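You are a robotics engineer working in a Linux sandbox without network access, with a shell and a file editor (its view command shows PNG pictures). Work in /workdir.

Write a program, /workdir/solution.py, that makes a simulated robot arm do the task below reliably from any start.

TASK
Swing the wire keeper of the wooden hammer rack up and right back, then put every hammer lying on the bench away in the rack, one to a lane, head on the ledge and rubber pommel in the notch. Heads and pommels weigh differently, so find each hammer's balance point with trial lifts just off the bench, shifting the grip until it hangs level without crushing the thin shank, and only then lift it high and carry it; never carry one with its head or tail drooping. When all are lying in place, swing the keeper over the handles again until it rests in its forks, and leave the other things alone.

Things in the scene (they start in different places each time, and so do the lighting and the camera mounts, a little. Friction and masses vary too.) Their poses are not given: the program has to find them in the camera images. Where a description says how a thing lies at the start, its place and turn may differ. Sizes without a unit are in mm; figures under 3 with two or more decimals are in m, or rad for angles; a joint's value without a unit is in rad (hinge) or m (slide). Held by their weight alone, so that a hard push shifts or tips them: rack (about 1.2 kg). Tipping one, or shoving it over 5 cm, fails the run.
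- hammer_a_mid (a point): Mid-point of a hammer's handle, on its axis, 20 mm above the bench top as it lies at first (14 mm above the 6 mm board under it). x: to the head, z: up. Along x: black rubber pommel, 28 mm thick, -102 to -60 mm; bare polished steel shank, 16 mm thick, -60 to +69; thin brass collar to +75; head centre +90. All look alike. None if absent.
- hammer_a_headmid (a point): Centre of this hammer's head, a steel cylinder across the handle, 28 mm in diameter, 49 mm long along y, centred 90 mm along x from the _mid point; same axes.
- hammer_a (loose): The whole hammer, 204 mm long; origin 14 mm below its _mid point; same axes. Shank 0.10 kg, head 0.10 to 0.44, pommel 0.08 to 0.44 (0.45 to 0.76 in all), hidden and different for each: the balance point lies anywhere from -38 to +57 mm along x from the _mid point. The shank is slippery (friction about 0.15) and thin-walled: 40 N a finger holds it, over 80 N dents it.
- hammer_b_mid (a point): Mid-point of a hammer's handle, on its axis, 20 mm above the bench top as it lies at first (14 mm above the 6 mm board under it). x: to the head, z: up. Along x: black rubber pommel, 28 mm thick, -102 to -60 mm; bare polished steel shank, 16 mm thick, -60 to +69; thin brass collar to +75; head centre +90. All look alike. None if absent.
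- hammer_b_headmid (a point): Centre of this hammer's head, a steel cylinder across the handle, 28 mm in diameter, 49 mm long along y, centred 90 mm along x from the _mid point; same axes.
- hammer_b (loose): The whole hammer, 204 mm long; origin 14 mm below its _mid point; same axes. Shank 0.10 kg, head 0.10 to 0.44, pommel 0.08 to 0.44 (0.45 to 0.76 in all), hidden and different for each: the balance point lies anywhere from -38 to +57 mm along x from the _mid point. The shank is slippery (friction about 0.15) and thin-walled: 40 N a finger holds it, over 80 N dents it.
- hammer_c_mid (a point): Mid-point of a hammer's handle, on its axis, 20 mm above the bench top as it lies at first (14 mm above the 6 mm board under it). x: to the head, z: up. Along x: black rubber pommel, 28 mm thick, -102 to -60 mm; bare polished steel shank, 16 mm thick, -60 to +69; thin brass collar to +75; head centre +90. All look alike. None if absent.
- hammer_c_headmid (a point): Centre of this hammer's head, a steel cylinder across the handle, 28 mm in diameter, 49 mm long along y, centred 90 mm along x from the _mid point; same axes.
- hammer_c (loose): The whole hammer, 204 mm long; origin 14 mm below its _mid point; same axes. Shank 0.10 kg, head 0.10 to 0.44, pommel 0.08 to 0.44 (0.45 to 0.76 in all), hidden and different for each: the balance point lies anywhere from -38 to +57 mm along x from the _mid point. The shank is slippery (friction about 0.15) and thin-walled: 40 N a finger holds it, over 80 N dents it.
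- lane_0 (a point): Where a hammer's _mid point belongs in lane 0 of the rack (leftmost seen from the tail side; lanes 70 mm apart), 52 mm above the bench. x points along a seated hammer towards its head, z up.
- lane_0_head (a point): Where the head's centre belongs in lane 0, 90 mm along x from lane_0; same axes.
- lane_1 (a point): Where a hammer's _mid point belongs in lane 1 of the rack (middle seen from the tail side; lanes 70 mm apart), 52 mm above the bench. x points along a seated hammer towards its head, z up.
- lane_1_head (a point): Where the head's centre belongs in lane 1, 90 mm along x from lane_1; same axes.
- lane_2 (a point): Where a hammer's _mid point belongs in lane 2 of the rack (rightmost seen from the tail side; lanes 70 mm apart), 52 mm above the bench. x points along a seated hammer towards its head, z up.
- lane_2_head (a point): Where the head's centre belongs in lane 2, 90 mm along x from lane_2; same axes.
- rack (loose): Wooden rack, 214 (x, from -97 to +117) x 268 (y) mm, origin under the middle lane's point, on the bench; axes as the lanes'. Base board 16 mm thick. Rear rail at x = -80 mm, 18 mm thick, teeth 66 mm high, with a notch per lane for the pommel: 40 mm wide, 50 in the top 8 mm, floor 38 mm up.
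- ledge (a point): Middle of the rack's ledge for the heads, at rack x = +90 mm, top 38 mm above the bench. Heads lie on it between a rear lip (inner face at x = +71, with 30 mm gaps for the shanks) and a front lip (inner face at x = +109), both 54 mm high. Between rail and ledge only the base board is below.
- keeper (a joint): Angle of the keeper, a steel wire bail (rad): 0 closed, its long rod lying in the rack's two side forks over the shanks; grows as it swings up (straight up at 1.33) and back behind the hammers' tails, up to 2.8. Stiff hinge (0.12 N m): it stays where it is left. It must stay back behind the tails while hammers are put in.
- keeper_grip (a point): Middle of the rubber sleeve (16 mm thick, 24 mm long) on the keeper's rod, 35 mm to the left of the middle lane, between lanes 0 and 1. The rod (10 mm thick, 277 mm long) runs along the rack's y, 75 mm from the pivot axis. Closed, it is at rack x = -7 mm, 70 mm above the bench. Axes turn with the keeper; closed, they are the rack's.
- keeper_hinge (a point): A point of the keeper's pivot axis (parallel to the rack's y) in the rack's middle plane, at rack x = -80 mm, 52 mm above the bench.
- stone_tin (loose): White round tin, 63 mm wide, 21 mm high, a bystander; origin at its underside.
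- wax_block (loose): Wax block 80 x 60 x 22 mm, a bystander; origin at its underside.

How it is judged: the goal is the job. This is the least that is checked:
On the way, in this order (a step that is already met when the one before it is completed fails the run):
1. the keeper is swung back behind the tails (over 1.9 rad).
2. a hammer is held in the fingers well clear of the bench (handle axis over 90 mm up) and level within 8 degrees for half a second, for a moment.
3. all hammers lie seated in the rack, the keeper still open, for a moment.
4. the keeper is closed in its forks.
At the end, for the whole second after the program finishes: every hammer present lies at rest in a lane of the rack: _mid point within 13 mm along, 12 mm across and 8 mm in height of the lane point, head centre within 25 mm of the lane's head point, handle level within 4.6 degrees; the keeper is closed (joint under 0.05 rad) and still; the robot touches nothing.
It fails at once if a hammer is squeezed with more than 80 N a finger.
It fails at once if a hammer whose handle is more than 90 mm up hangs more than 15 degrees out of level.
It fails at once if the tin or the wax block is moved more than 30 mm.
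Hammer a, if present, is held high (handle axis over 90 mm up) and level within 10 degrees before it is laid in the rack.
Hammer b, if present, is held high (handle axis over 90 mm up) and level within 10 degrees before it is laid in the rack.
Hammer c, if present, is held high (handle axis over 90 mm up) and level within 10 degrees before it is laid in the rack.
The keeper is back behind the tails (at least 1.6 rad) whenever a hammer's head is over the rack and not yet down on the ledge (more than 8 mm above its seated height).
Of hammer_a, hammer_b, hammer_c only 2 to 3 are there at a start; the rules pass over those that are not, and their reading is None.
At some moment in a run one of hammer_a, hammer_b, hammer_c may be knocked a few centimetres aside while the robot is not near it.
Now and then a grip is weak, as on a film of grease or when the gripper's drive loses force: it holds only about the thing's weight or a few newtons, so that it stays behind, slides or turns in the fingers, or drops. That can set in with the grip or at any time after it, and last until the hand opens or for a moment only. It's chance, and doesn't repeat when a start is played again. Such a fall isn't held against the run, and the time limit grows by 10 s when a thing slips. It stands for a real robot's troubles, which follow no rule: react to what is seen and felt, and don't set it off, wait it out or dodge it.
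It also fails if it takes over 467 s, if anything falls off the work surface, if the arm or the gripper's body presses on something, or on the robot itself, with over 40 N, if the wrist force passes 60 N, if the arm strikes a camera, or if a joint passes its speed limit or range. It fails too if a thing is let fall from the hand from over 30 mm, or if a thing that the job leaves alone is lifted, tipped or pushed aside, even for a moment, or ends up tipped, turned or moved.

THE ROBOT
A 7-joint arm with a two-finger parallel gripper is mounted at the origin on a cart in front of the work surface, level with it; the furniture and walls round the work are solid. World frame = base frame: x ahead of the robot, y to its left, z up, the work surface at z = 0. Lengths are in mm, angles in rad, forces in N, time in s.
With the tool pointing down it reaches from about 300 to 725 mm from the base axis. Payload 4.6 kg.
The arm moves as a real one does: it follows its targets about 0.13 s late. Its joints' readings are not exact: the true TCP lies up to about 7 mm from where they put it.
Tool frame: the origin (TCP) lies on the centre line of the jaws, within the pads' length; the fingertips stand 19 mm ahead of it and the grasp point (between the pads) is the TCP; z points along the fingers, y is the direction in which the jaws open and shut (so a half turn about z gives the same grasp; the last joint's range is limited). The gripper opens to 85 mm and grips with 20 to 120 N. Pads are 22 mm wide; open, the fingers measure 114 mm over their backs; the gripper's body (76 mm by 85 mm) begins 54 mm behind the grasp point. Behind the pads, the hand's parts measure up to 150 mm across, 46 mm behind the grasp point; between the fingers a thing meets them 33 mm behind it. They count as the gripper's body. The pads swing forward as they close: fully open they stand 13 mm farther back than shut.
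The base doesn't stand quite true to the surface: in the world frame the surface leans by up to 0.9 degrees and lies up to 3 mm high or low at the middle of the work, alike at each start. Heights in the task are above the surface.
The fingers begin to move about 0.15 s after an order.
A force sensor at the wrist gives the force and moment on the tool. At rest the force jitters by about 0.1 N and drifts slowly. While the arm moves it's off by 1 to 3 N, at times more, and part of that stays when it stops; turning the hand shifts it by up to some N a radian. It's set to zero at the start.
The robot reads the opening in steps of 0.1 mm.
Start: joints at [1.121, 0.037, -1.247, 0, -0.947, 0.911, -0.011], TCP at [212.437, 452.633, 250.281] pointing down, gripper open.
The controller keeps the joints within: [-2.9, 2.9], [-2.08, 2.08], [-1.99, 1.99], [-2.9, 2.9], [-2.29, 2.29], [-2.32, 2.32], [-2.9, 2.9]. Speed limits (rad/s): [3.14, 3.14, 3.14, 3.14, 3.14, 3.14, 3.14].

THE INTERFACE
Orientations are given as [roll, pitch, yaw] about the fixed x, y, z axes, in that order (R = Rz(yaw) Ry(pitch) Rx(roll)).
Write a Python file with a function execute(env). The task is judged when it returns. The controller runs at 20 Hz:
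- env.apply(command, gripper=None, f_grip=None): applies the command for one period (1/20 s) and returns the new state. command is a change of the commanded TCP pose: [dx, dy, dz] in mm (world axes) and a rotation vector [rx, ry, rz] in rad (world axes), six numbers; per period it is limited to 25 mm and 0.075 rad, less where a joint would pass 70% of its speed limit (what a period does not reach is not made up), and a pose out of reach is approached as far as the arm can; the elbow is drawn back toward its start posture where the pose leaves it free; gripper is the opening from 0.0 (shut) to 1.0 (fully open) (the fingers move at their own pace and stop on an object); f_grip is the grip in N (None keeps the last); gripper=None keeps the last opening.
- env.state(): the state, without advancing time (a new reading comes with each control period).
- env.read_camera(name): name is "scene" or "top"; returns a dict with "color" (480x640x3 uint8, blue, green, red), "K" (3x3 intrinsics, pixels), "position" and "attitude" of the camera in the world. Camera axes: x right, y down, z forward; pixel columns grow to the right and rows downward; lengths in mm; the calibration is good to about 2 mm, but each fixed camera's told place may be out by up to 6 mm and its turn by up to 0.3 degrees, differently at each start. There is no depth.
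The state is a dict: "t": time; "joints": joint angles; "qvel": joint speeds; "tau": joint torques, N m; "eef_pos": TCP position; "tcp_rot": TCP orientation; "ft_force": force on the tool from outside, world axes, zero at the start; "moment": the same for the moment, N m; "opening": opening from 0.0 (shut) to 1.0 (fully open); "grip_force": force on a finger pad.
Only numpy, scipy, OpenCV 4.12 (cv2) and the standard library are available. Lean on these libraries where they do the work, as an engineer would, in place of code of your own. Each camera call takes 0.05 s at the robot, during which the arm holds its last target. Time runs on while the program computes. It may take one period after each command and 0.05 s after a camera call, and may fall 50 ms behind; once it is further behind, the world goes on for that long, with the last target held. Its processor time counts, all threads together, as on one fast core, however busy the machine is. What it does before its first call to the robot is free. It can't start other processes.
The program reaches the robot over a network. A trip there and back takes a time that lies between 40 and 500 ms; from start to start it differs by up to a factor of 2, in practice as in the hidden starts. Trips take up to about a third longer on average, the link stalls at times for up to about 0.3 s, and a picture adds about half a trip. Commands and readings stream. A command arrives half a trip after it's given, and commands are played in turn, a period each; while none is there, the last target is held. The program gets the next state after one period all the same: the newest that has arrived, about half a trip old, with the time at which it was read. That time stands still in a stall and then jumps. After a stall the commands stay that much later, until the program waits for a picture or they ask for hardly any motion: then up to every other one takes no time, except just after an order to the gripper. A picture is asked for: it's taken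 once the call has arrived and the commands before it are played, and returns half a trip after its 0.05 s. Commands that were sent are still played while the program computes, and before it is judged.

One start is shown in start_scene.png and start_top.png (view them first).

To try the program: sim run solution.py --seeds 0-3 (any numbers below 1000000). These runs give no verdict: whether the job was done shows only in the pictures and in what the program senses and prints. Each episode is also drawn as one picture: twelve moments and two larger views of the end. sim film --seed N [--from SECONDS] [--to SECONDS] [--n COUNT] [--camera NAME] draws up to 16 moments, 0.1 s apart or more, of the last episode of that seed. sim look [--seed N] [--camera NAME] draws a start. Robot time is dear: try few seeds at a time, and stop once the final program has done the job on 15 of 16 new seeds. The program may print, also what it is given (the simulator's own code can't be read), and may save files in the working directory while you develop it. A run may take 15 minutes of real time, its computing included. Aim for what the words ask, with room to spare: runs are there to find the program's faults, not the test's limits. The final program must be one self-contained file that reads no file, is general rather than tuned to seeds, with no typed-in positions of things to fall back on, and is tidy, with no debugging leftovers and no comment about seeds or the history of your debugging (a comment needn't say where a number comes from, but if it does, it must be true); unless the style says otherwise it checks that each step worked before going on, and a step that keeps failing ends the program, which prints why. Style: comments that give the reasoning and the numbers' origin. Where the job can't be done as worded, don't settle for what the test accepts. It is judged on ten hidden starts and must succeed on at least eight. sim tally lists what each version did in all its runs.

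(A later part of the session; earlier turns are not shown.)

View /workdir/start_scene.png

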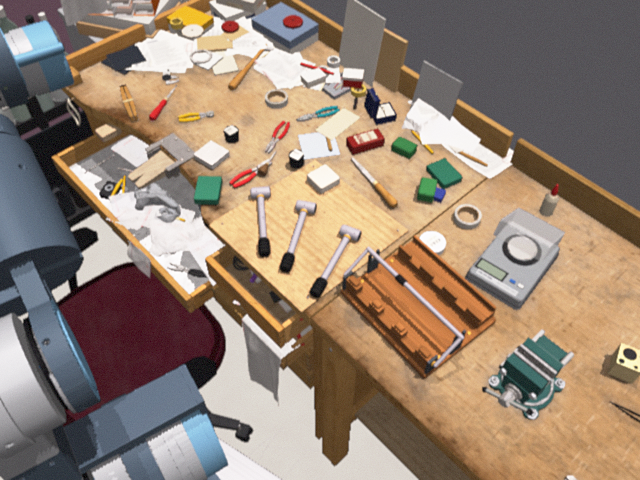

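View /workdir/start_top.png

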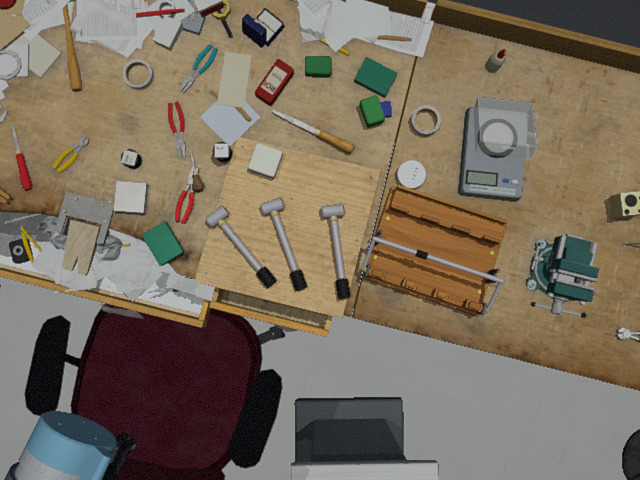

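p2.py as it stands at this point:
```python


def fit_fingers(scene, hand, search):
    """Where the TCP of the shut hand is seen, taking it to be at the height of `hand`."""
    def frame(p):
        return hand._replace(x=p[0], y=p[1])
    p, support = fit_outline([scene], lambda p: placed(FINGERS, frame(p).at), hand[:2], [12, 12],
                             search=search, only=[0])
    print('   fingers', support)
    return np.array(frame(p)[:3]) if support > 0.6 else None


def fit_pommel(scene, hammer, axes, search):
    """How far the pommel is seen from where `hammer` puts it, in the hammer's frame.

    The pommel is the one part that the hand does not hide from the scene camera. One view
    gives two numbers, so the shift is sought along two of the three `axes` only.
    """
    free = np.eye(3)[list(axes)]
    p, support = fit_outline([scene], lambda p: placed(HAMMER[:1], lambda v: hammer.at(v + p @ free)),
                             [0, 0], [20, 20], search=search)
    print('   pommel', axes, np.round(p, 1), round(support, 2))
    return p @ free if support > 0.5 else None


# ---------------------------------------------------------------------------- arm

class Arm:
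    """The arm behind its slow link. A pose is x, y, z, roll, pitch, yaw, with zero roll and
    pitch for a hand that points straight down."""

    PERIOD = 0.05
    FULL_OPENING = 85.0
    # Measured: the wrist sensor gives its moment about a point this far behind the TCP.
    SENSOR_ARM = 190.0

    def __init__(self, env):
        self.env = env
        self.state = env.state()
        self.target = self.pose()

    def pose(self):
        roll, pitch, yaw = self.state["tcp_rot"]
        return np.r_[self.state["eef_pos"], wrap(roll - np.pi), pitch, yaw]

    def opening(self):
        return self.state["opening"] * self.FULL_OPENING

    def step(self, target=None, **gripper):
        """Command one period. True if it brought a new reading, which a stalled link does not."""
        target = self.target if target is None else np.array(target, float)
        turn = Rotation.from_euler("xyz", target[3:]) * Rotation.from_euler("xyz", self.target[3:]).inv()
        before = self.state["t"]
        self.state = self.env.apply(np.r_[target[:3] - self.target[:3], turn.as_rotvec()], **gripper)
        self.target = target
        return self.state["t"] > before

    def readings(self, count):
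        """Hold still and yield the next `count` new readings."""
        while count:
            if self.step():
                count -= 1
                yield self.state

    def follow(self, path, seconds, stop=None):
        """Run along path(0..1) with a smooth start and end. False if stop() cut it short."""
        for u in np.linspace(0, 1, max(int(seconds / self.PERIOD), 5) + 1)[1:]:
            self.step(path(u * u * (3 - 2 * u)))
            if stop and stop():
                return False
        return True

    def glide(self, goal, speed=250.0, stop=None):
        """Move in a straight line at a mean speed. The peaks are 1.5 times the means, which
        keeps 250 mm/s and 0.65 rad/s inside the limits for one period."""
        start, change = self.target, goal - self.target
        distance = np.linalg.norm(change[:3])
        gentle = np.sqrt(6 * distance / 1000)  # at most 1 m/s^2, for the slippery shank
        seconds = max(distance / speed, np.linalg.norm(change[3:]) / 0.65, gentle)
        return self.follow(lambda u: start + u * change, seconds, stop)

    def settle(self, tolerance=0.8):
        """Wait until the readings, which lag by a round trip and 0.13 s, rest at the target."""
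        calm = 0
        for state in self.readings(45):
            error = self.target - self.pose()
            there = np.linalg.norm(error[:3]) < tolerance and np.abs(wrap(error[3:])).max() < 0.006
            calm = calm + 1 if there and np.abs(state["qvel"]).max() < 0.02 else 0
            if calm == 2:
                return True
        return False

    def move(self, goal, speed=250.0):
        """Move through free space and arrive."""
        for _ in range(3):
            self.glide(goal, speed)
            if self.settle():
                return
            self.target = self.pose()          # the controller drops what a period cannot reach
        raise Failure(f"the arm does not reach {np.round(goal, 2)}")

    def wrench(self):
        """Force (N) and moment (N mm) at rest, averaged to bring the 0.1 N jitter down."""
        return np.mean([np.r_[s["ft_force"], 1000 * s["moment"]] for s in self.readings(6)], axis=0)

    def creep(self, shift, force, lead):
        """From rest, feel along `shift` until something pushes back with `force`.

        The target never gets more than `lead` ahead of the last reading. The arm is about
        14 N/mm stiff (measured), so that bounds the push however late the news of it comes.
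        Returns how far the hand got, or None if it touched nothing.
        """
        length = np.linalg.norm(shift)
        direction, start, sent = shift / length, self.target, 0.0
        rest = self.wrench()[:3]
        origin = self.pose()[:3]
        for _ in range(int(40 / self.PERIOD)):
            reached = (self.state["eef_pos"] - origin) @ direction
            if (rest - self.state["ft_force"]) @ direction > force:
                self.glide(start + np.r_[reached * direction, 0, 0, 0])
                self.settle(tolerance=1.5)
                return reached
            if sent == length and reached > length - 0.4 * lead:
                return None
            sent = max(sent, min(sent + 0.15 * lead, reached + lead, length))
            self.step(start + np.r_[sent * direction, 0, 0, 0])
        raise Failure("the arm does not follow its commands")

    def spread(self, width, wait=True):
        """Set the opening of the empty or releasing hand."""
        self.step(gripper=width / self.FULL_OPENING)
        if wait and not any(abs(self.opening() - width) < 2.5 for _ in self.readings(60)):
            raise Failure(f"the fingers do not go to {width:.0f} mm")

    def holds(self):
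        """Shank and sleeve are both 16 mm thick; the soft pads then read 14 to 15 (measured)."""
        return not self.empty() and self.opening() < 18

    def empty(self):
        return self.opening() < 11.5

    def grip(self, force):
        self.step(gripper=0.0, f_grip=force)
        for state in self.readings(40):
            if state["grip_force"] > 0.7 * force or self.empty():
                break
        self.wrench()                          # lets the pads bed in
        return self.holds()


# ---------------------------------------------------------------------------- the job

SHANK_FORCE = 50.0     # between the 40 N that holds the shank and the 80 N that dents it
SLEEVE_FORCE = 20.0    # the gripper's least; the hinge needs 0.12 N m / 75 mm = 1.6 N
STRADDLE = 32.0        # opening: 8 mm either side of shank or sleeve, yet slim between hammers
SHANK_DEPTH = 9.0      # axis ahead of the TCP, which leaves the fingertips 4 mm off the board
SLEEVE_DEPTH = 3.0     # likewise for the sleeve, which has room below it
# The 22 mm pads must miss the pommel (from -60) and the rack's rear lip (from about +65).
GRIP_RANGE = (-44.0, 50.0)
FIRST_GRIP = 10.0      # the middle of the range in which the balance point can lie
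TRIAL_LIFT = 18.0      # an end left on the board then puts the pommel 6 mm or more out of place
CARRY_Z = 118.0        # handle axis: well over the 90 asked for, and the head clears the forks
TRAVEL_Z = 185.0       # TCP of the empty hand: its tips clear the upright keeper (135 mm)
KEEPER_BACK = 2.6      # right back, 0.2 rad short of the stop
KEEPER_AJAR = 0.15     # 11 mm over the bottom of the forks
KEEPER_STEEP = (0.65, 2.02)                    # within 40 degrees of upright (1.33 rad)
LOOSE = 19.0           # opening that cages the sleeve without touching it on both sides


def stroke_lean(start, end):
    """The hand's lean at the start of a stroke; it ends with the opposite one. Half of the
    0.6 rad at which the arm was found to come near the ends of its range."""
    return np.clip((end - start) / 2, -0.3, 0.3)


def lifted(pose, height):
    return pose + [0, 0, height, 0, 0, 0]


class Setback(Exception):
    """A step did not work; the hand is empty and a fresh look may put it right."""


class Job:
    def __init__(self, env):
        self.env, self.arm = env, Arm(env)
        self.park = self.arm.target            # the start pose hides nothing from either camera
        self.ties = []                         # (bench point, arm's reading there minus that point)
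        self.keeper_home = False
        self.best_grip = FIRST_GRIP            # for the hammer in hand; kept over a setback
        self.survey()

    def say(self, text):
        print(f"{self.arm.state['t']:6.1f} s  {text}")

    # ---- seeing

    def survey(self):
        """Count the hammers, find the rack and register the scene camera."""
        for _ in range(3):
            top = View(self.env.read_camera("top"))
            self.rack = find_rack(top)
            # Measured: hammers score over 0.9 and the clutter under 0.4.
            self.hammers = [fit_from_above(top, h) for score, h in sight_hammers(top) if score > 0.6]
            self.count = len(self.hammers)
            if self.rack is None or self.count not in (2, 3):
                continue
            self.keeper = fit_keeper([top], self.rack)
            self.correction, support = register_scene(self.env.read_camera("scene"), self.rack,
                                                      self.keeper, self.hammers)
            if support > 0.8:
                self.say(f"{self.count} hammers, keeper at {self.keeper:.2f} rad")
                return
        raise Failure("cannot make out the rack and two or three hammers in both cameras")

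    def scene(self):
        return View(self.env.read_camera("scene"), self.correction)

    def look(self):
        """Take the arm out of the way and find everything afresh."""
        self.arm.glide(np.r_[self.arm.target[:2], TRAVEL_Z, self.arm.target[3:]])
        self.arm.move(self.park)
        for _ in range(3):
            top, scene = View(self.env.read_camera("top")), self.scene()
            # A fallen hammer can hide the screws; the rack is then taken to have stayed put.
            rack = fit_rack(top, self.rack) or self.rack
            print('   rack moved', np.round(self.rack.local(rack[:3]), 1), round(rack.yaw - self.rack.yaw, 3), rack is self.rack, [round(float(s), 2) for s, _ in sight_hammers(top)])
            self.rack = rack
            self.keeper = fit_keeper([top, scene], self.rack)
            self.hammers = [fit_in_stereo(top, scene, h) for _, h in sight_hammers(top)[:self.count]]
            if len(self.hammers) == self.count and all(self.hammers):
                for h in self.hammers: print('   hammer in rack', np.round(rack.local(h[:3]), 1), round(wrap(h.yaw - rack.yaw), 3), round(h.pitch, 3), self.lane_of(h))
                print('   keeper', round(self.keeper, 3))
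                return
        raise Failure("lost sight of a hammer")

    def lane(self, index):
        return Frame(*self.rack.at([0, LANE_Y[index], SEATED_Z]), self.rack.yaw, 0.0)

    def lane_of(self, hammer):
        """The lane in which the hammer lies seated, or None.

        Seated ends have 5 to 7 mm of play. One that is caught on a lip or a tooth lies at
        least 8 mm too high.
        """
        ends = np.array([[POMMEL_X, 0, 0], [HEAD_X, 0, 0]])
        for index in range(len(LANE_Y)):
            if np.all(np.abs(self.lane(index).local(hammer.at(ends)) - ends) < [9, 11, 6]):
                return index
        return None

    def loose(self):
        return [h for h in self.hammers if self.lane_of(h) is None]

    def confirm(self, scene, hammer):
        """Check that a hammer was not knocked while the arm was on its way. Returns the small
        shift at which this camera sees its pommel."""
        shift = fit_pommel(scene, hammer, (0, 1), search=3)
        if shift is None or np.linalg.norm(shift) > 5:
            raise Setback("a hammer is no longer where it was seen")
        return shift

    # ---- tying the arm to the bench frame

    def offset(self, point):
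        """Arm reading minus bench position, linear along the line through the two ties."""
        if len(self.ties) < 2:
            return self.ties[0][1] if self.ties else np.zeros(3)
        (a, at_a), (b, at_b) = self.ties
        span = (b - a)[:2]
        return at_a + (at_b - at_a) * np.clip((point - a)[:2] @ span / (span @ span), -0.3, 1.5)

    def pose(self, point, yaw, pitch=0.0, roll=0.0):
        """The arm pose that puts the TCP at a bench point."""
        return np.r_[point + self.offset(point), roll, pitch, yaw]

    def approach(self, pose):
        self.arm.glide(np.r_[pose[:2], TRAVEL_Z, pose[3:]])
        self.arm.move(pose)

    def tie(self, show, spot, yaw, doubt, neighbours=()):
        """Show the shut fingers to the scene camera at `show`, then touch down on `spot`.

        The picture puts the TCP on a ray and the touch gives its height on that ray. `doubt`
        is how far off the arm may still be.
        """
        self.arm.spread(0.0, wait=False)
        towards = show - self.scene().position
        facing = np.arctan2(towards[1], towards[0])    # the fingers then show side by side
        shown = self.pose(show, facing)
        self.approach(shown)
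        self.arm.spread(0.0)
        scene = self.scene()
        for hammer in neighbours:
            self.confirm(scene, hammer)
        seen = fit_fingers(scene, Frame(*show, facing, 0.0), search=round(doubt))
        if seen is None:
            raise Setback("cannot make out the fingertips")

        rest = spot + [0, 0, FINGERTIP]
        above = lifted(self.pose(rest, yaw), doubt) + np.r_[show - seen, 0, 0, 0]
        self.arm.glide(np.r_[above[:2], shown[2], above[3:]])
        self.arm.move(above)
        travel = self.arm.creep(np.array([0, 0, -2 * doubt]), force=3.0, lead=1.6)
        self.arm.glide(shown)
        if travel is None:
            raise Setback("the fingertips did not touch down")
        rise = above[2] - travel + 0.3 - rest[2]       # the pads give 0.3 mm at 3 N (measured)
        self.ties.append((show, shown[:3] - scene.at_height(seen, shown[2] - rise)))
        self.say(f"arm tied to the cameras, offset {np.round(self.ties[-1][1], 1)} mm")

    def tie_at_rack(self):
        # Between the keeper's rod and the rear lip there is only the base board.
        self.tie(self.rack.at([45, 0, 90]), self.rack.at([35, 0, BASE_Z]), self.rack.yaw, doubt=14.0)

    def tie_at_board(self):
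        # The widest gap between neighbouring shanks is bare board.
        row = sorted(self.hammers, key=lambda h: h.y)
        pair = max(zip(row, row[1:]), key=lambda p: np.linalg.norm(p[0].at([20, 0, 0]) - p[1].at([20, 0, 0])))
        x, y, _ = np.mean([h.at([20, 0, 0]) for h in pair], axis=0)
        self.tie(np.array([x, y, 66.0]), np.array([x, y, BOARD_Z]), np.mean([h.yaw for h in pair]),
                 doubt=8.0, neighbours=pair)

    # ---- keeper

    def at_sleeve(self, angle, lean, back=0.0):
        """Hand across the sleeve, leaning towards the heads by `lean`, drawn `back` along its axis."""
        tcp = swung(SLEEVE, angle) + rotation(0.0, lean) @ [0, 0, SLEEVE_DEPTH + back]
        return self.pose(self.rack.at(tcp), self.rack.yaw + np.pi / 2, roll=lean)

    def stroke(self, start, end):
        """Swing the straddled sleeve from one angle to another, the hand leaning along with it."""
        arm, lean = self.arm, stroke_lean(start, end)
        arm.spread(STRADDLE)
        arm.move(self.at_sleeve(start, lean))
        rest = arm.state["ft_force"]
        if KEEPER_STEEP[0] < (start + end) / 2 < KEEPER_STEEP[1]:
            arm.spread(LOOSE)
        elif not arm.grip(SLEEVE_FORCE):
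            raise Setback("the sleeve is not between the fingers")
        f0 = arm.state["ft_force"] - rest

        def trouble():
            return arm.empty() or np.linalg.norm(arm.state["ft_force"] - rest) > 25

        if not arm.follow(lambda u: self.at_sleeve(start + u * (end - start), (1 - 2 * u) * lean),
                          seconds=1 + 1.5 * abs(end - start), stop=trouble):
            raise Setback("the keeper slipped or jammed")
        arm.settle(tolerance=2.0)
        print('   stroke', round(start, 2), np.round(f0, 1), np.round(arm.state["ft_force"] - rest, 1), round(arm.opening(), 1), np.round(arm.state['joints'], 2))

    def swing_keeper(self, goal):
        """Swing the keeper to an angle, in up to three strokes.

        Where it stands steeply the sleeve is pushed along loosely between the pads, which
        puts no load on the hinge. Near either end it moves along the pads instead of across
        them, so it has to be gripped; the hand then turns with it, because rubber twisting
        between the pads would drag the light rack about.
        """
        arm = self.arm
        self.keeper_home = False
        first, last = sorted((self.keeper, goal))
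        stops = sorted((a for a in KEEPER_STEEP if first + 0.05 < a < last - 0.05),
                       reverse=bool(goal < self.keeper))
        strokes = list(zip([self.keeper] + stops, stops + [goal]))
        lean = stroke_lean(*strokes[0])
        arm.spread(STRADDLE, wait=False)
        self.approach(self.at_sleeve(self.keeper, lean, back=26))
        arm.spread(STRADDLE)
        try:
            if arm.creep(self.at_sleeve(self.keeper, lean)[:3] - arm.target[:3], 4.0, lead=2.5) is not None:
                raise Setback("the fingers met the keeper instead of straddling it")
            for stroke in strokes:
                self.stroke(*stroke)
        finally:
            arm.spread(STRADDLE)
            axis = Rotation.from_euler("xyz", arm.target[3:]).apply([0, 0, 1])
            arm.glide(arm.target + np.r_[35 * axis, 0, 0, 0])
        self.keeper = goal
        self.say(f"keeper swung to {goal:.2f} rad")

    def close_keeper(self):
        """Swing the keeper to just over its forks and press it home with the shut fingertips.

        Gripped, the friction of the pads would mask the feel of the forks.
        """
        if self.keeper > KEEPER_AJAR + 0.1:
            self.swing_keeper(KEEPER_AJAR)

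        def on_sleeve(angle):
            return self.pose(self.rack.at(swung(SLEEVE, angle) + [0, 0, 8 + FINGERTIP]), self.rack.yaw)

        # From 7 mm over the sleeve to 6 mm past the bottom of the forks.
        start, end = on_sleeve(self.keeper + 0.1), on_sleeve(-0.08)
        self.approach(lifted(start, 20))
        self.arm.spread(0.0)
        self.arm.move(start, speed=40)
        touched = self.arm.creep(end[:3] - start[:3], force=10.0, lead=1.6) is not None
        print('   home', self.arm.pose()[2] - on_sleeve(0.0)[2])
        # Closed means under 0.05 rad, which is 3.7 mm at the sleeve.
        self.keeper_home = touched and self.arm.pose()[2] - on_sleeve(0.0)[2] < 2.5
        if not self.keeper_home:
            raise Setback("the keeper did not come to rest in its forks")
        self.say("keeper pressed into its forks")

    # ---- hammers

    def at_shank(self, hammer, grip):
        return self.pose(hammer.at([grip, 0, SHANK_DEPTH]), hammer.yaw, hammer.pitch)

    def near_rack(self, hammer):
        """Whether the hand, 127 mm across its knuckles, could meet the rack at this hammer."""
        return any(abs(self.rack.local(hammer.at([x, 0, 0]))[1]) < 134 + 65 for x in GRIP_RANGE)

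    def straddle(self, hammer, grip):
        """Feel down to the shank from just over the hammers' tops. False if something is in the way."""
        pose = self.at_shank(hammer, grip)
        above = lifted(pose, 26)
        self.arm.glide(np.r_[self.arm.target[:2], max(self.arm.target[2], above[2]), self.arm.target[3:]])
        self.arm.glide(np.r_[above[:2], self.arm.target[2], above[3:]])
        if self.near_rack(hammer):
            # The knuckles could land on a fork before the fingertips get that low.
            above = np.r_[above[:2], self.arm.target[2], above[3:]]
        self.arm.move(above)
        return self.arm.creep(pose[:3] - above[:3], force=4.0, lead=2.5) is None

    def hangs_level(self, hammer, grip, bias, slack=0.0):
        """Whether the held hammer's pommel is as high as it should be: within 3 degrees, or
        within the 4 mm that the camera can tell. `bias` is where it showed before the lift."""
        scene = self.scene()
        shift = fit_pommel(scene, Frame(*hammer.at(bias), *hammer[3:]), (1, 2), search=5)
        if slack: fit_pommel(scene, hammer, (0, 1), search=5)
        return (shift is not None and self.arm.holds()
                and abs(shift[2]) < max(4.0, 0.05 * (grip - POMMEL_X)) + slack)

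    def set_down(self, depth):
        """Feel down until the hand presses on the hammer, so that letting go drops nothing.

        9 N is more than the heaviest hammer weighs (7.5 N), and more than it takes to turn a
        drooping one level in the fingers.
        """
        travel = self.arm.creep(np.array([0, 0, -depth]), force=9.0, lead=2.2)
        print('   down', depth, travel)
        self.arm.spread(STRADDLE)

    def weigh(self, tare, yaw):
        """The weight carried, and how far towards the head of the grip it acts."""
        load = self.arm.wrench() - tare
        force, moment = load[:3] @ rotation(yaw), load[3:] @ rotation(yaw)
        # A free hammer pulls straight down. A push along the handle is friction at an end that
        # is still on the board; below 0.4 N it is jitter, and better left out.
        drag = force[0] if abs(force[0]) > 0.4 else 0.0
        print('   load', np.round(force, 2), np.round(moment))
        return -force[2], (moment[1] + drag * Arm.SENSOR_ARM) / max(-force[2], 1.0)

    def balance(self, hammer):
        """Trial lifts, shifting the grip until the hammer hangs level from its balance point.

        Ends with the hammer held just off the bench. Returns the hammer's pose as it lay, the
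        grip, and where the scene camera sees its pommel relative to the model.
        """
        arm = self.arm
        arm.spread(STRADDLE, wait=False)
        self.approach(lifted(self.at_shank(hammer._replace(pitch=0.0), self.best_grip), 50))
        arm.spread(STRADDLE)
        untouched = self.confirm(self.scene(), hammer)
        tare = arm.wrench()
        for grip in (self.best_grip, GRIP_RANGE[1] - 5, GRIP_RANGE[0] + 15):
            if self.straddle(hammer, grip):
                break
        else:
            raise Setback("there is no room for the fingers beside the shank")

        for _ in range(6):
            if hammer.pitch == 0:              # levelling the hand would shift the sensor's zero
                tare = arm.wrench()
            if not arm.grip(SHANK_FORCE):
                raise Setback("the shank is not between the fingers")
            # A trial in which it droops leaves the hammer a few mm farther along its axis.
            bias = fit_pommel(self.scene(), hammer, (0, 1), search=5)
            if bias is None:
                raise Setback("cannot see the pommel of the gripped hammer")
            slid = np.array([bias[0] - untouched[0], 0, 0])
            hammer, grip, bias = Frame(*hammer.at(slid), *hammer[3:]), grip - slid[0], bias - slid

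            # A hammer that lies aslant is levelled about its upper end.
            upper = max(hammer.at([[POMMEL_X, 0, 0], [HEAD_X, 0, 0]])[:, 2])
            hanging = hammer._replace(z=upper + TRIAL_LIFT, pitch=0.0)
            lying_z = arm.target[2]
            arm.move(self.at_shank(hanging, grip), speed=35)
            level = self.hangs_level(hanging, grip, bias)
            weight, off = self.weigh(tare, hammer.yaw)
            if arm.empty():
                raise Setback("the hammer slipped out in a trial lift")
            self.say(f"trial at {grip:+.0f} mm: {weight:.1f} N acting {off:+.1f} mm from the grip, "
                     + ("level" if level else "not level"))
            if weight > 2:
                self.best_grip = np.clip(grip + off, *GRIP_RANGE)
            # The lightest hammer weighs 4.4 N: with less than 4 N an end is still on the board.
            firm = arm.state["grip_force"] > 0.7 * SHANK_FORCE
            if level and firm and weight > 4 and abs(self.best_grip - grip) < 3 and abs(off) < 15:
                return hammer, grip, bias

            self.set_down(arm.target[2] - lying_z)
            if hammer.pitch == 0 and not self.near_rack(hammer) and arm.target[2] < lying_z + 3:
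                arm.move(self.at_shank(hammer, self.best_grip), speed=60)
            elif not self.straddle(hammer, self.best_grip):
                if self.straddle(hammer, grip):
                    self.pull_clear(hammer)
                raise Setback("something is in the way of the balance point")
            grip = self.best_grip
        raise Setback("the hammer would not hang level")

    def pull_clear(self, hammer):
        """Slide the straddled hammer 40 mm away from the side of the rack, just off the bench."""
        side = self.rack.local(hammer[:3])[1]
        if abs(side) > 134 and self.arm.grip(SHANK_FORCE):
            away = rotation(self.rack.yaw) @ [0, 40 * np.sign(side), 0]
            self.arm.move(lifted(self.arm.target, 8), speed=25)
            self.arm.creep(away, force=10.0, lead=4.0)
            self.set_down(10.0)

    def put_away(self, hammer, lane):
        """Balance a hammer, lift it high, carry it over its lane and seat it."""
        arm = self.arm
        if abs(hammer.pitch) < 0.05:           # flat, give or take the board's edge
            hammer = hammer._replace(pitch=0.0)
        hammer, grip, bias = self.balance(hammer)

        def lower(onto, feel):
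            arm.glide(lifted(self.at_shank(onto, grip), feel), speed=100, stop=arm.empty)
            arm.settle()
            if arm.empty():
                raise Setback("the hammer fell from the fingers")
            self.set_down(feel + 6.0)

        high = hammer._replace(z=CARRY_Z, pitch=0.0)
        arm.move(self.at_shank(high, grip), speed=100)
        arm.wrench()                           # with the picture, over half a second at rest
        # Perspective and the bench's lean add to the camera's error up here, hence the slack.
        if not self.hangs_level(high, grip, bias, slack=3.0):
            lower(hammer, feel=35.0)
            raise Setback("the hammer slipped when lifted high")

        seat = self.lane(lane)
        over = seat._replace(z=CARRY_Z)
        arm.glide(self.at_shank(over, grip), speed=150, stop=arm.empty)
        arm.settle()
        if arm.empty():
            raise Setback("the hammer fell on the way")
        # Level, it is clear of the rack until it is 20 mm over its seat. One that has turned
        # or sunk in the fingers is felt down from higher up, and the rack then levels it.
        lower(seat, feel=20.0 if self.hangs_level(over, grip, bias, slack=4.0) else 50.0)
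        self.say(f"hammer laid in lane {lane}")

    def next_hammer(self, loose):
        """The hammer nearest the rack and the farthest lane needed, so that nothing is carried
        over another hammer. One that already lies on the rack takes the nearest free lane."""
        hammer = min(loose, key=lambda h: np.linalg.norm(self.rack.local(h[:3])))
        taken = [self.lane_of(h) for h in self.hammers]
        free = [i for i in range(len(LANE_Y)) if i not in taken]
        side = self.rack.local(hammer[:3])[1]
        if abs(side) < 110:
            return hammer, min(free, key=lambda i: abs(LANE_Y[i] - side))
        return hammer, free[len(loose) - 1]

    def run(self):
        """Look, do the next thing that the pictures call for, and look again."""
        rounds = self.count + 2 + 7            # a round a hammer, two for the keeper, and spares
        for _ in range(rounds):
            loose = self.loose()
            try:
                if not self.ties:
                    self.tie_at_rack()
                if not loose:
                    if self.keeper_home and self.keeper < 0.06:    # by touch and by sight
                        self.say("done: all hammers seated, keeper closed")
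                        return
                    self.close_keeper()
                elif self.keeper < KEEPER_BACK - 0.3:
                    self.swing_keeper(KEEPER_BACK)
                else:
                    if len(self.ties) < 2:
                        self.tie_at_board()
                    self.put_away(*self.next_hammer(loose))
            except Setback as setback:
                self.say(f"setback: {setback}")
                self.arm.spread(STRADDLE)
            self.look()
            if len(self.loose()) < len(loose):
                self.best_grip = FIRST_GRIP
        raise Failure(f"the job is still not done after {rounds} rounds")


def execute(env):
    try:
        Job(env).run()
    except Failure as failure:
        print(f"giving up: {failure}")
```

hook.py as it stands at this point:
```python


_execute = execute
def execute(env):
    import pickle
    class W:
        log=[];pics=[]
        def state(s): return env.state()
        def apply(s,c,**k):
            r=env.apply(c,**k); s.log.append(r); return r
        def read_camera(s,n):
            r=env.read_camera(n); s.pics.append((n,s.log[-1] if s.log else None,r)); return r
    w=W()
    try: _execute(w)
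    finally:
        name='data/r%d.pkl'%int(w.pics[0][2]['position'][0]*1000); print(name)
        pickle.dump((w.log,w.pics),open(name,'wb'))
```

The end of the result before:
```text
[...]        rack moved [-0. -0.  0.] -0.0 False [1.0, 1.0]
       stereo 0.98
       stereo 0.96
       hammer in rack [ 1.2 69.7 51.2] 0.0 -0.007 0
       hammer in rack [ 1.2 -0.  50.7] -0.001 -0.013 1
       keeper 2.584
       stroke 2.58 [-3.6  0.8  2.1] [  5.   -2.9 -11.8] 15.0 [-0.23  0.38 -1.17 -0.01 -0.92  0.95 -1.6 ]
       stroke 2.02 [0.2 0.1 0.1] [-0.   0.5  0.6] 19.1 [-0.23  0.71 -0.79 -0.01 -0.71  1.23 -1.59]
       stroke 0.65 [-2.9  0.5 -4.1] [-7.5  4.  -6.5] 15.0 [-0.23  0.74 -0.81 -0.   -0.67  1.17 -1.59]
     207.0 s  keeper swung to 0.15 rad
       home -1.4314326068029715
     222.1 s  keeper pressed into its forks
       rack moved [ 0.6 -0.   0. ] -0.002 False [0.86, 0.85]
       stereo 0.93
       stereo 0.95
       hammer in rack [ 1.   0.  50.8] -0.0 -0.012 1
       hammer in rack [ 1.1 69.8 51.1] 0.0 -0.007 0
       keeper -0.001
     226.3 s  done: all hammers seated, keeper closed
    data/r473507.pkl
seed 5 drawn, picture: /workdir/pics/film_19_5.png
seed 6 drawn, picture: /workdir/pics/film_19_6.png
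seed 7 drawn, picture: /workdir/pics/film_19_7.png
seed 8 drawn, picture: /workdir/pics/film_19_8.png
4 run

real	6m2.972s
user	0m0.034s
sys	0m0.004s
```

```bash
cd /workdir; python3 - <<'E'
def sub(s,a,b):
    assert s.count(a)==1,a
    return s.replace(a,b)
s=open('p2.py').read()
s=sub(s,"        if slack: fit_pommel(scene, hammer, (0, 1), search=5)\n","")
s=sub(s,'''        scene = self.scene()
        shift = fit_pommel(scene, Frame''','''        shift = fit_pommel(self.scene(), Frame''')
s=sub(s,"np.linalg.norm(shift) > 5:","np.linalg.norm(shift) > 7:")
s=sub(s,'''        return self.arm.creep(pose[:3] - above[:3], force=4.0, lead=2.5) is None
''','''        if self.arm.creep(pose[:3] - above[:3], force=4.0, lead=2.5) is None:
            return True
        # A hammer lying over the board's edge leaves the tips less room, but enough to grip.
        self.arm.move(lifted(self.arm.target, 2.5))
        return self.arm.target[2] < pose[2] + 5
''')
s=sub(s,'''                self.best_grip = np.clip(grip + off, *GRIP_RANGE)
''','''                # An end on the board takes part of the moment: the balance point was then
                # found to lie about 6 mm farther on.
                farther = 6.0 * np.sign(off) if not level and abs(off) > 15 else 0.0
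                self.best_grip = np.clip(grip + off + farther, *GRIP_RANGE)
''')
s=sub(s,"abs(self.best_grip - grip) < 3 and","abs(self.best_grip - grip) < 4 and")
open('p2.py','w').write(s)
h=open('hook.py').read()
h=h.replace("r=env.apply(c,**k); s.log.append(r); return r","""if s.log and s.drops:
                l=s.log[-1]
                if s.n==0 and l['grip_force']>40 and l['eef_pos'][2]>115 and l['eef_pos'][1]<s.drops[0]+45:
                    s.n=1; print('INJECT',l['t']); k=dict(gripper=.26)
                elif s.n:
                    s.n+=1
                    if s.n==7: k=dict(gripper=0.); s.n=0; s.drops.pop(0)
            r=env.apply(c,**k); s.log.append(r); return r""").replace("log=[];pics=[]","log=[];pics=[];n=0;drops=DROPS")
open('hook2.py','w').write(h)
E
(cat p1.py p2.py; echo "DROPS=[-110,-60]"; cat hook2.py) > inj.py; time sim run inj.py --seeds 9-11 > log3.txt; grep -v "load\|stroke\|rack moved" log3.txt
```

```text
seed 9: ran (217.29 s, 1.55 s of it while the program computed)
  peaks (forces smoothed over 0.04 s; joint_speed as a share of its limit): {'wrist_N': 28.51, 'joint_speed': 0.42}
  printed:
       0.0 s  2 hammers, keeper at 0.36 rad
       fingers 0.875
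      14.1 s  arm tied to the cameras, offset [-0.9 -4.2  1.7] mm
      39.3 s  keeper swung to 2.60 rad
       stereo 0.98
       stereo 0.96
       hammer in rack [-34.4 319.   19.9] 0.635 -0.003 None
       hammer in rack [-118.4  441.7   19.1] 0.954 -0.017 None
       keeper 2.588
       pommel (0, 1) [0.7 0.3] 1.0
       pommel (0, 1) [-0.9  0.2] 0.87
       fingers 0.9375
      55.3 s  arm tied to the cameras, offset [-5.5 -1.5  4.2] mm
       pommel (0, 1) [0.7 0.2] 1.0
       pommel (0, 1) [ 0.7 -1.4] 1.0
       pommel (1, 2) [ 0.8 15.8] 0.95
      69.4 s  trial at +10 mm: 6.0 N acting +28.4 mm from the grip, not level
       down 18.0 16.489541384513892
       pommel (0, 1) [-1.1 -0.8] 1.0
       pommel (1, 2) [-0.1  0.2] 1.0
      79.9 s  trial at +46 mm: 6.0 N acting -3.4 mm from the grip, level
       pommel (1, 2) [-0.5  2.4] 1.0
    INJECT 83.9917
    INJECT 84.3333
       pommel (1, 2) [0. 0.] 0.0
      86.1 s  setback: the hammer fell from the fingers
       stereo 0.96
       stereo 0.9
       hammer in rack [-118.3  441.8   19. ] 0.954 -0.016 None
       hammer in rack [-0.4  3.  55.7] 0.093 -0.051 None
       keeper 2.588
       pommel (0, 1) [-0.2 -0.1] 1.0
       pommel (0, 1) [ 0.1 -0.5] 1.0
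       pommel (1, 2) [0.2 0.4] 0.98
     112.4 s  trial at +42 mm: 6.2 N acting -2.6 mm from the grip, level
       pommel (1, 2) [0.2 2.1] 1.0
       pommel (1, 2) [0.4 2.2] 0.96
       down 26.0 14.687499036467813
     121.7 s  hammer laid in lane 1
       stereo 0.96
       stereo 0.97
       hammer in rack [-118.4  441.8   19.2] 0.954 -0.015 None
       hammer in rack [ 1.2  4.8 52.3] 0.003 -0.01 1
       keeper 2.589
       pommel (0, 1) [-0.3  0.2] 0.85
       pommel (0, 1) [-0.2  0.8] 0.85
       pommel (1, 2) [-0.2  1.5] 0.95
     141.8 s  trial at +10 mm: 5.4 N acting +11.2 mm from the grip, level
       down 17.999999999999993 None
       pommel (0, 1) [-0.4  0.6] 0.87
       pommel (1, 2) [0.  0.7] 1.0
     151.7 s  trial at +21 mm: 5.2 N acting +0.3 mm from the grip, level
       pommel (1, 2) [-0.7  3.7] 1.0
       pommel (1, 2) [-3.5  8.8] 0.85
       down 26.0 16.18994711129622
     164.1 s  hammer laid in lane 0
       stereo 0.97
       stereo 0.97
       hammer in rack [ 2.7 69.5 52.9] -0.003 -0.01 0
       hammer in rack [ 1.2  4.8 52.3] 0.003 -0.01 1
       keeper 2.588
     198.0 s  keeper swung to 0.15 rad
       home -1.4047635794888578
     210.5 s  keeper pressed into its forks
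       stereo 0.94
       stereo 0.92
       hammer in rack [ 2.8 69.6 52.8] -0.003 -0.01 0
       hammer in rack [ 1.2  4.9 52.3] 0.002 -0.009 1
       keeper 0.002
     214.5 s  done: all hammers seated, keeper closed
    data/r472188.pkl
seed 10: ran (264.88 s, 1.27 s of it while the program computed)
  peaks (forces smoothed over 0.04 s; joint_speed as a share of its limit): {'wrist_N': 34.53, 'joint_speed': 0.43}
  printed:
       0.0 s  2 hammers, keeper at 0.23 rad
       fingers 0.9375
      17.3 s  arm tied to the cameras, offset [ 3.8 -4.6  1.5] mm
      49.8 s  keeper swung to 2.60 rad
       stereo 0.99
       stereo 0.98
       hammer in rack [ 74.8 247.9  19.9] 0.234 -0.002 None
       hammer in rack [ 25.8 367.2  20. ] 0.232 0.002 None
       keeper 2.596
       pommel (0, 1) [0. 0.] 1.0
       pommel (0, 1) [0.3 0.7] 1.0
       fingers 0.9333333333333333
      70.9 s  arm tied to the cameras, offset [ 3.3 -1.3  4.3] mm
       pommel (0, 1) [0.5 0.6] 1.0
       pommel (0, 1) [1.  0.1] 1.0
       pommel (1, 2) [ 0.8 16.7] 0.98
      88.8 s  trial at +9 mm: 5.6 N acting +22.0 mm from the grip, not level
       down 18.0 16.41184102867021
       pommel (0, 1) [-1.4  0.1] 1.0
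       pommel (1, 2) [-0.1  0.8] 1.0
     103.0 s  trial at +39 mm: 6.2 N acting +7.7 mm from the grip, level
       down 18.0 -0.24598330016922176
       pommel (0, 1) [-4.3 -0.2] 1.0
       pommel (1, 2) [ 0.1 -0.2] 1.0
     119.7 s  trial at +52 mm: 6.0 N acting -2.9 mm from the grip, level
       pommel (1, 2) [0.5 2.3] 1.0
    INJECT 124.0333
    INJECT 124.3917
       pommel (1, 2) [ -3.7 -26.3] 0.15
     126.7 s  setback: the hammer fell from the fingers
       stereo 0.98
       stereo 0.98
       hammer in rack [ 25.8 367.1  20.1] 0.232 0.002 None
       hammer in rack [ 0.4  2.3 51.9] -0.021 -0.017 1
       keeper 2.597
       pommel (0, 1) [1.  0.6] 1.0
       pommel (0, 1) [1.1 0.6] 1.0
       pommel (1, 2) [  0.8 -18. ] 1.0
     153.1 s  trial at +10 mm: 3.8 N acting -18.1 mm from the grip, not level
       down 18.0 0.9865641750390708
       pommel (0, 1) [1.8 1.5] 1.0
       pommel (1, 2) [ 0.2 -1.9] 1.0
     170.2 s  trial at -15 mm: 6.5 N acting -23.6 mm from the grip, level
       down 17.999999999999993 None
       pommel (0, 1) [0.5 1. ] 1.0
       pommel (1, 2) [0.1 0.4] 1.0
     183.9 s  trial at -38 mm: 6.3 N acting +0.9 mm from the grip, level
       pommel (1, 2) [0.5 2.5] 1.0
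       pommel (1, 2) [ 0.8 -0.1] 1.0
       down 26.0 19.892415153309933
     200.5 s  hammer laid in lane 0
       stereo 0.98
       stereo 0.97
       hammer in rack [ 0.  70.1 52.4] -0.007 -0.016 0
       hammer in rack [ 0.4  2.3 51.9] -0.021 -0.016 1
       keeper 2.597
     240.9 s  keeper swung to 0.15 rad
       home -1.4304124894233041
     257.0 s  keeper pressed into its forks
       stereo 0.94
       stereo 0.95
       hammer in rack [-0.  70.2 52.5] -0.008 -0.016 0
       hammer in rack [ 0.4  2.4 51.9] -0.021 -0.017 1
       keeper 0.01
     261.3 s  done: all hammers seated, keeper closed
    data/r487138.pkl
seed 11: ran (216.92 s, 2.27 s of it while the program computed)
  peaks (forces smoothed over 0.04 s; joint_speed as a share of its limit): {'wrist_N': 28.17, 'joint_speed': 0.43}
  printed:
       0.0 s  2 hammers, keeper at 0.39 rad
       fingers 1.0
      15.2 s  arm tied to the cameras, offset [12.3 -0.3  1.9] mm
      41.7 s  keeper swung to 2.60 rad
       stereo 0.96
       stereo 0.97
       hammer in rack [-102.8  438.9   20.3] 1.166 -0.012 None
       hammer in rack [-79.1 246.4  19.9] 0.474 -0.004 None
       keeper 2.586
       pommel (0, 1) [0.3 0.3] 1.0
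       pommel (0, 1) [-0.1 -0.2] 1.0
       fingers 1.0
      57.4 s  arm tied to the cameras, offset [10.5  2.1  4.3] mm
       pommel (0, 1) [-0.1 -0.3] 1.0
       pommel (0, 1) [-0.2 -1.7] 1.0
       pommel (1, 2) [ 0.8 16.6] 0.83
      72.6 s  trial at +10 mm: 5.8 N acting +26.2 mm from the grip, not level
       down 18.000000000000007 16.414399594442465
       pommel (0, 1) [-1.5 -2.1] 1.0
       pommel (1, 2) [ -0. -18.] 1.0
      84.0 s  setback: the hammer slipped out in a trial lift
       stereo 0.96
       stereo 0.96
       hammer in rack [-102.7  438.8   20.5] 1.166 -0.013 None
       hammer in rack [-79.9 244.8  20. ] 0.482 -0.004 None
       keeper 2.585
       pommel (0, 1) [-0.2 -0.5] 1.0
       pommel (0, 1) [-0.  -1.3] 1.0
       pommel (1, 2) [0.2 0.5] 1.0
     106.8 s  trial at +42 mm: 5.8 N acting -1.7 mm from the grip, level
       pommel (1, 2) [0.3 2.4] 1.0
    INJECT 110.7083
    INJECT 111.05
       pommel (1, 2) [0. 0.] 0.0
     113.0 s  setback: the hammer fell from the fingers
       stereo 0.96
       stereo 0.98
       hammer in rack [-102.8  439.    20.1] 1.167 -0.012 None
       hammer in rack [ 0.6  4.5 52.5] 0.005 -0.016 1
       keeper 2.585
       pommel (0, 1) [-0.9 -0.3] 1.0
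       pommel (0, 1) [0.2 0. ] 1.0
       pommel (1, 2) [-0.1  1.3] 1.0
     136.4 s  trial at +9 mm: 6.6 N acting +21.7 mm from the grip, level
       down 18.0 None
       pommel (0, 1) [-0.9 -0.2] 1.0
       pommel (1, 2) [0.  0.1] 1.0
     147.6 s  trial at +31 mm: 6.6 N acting +1.5 mm from the grip, level
       pommel (1, 2) [-0.   0.5] 1.0
       pommel (1, 2) [-2.   4.8] 0.91
       down 26.0 16.628070352776348
     161.2 s  hammer laid in lane 0
       stereo 0.98
       stereo 0.98
       hammer in rack [ 1.3 66.6 52.5] 0.004 -0.009 0
       hammer in rack [ 0.5  4.6 53. ] 0.006 -0.01 1
       keeper 2.584
     195.7 s  keeper swung to 0.15 rad
       home -1.2305236968746698
     209.2 s  keeper pressed into its forks
       stereo 0.95
       stereo 0.95
       hammer in rack [ 1.2 66.4 52.5] 0.005 -0.009 0
       hammer in rack [ 0.4  4.4 53.1] 0.007 -0.009 1
       keeper 0.003
     213.6 s  done: all hammers seated, keeper closed
    data/r475741.pkl
seed 9 drawn, picture: /workdir/pics/film_22_9.png
seed 10 drawn, picture: /workdir/pics/film_22_10.png
seed 11 drawn, picture: /workdir/pics/film_22_11.png
3 run

real	4m22.609s
user	0m0.024s
sys	0m0.012s
```

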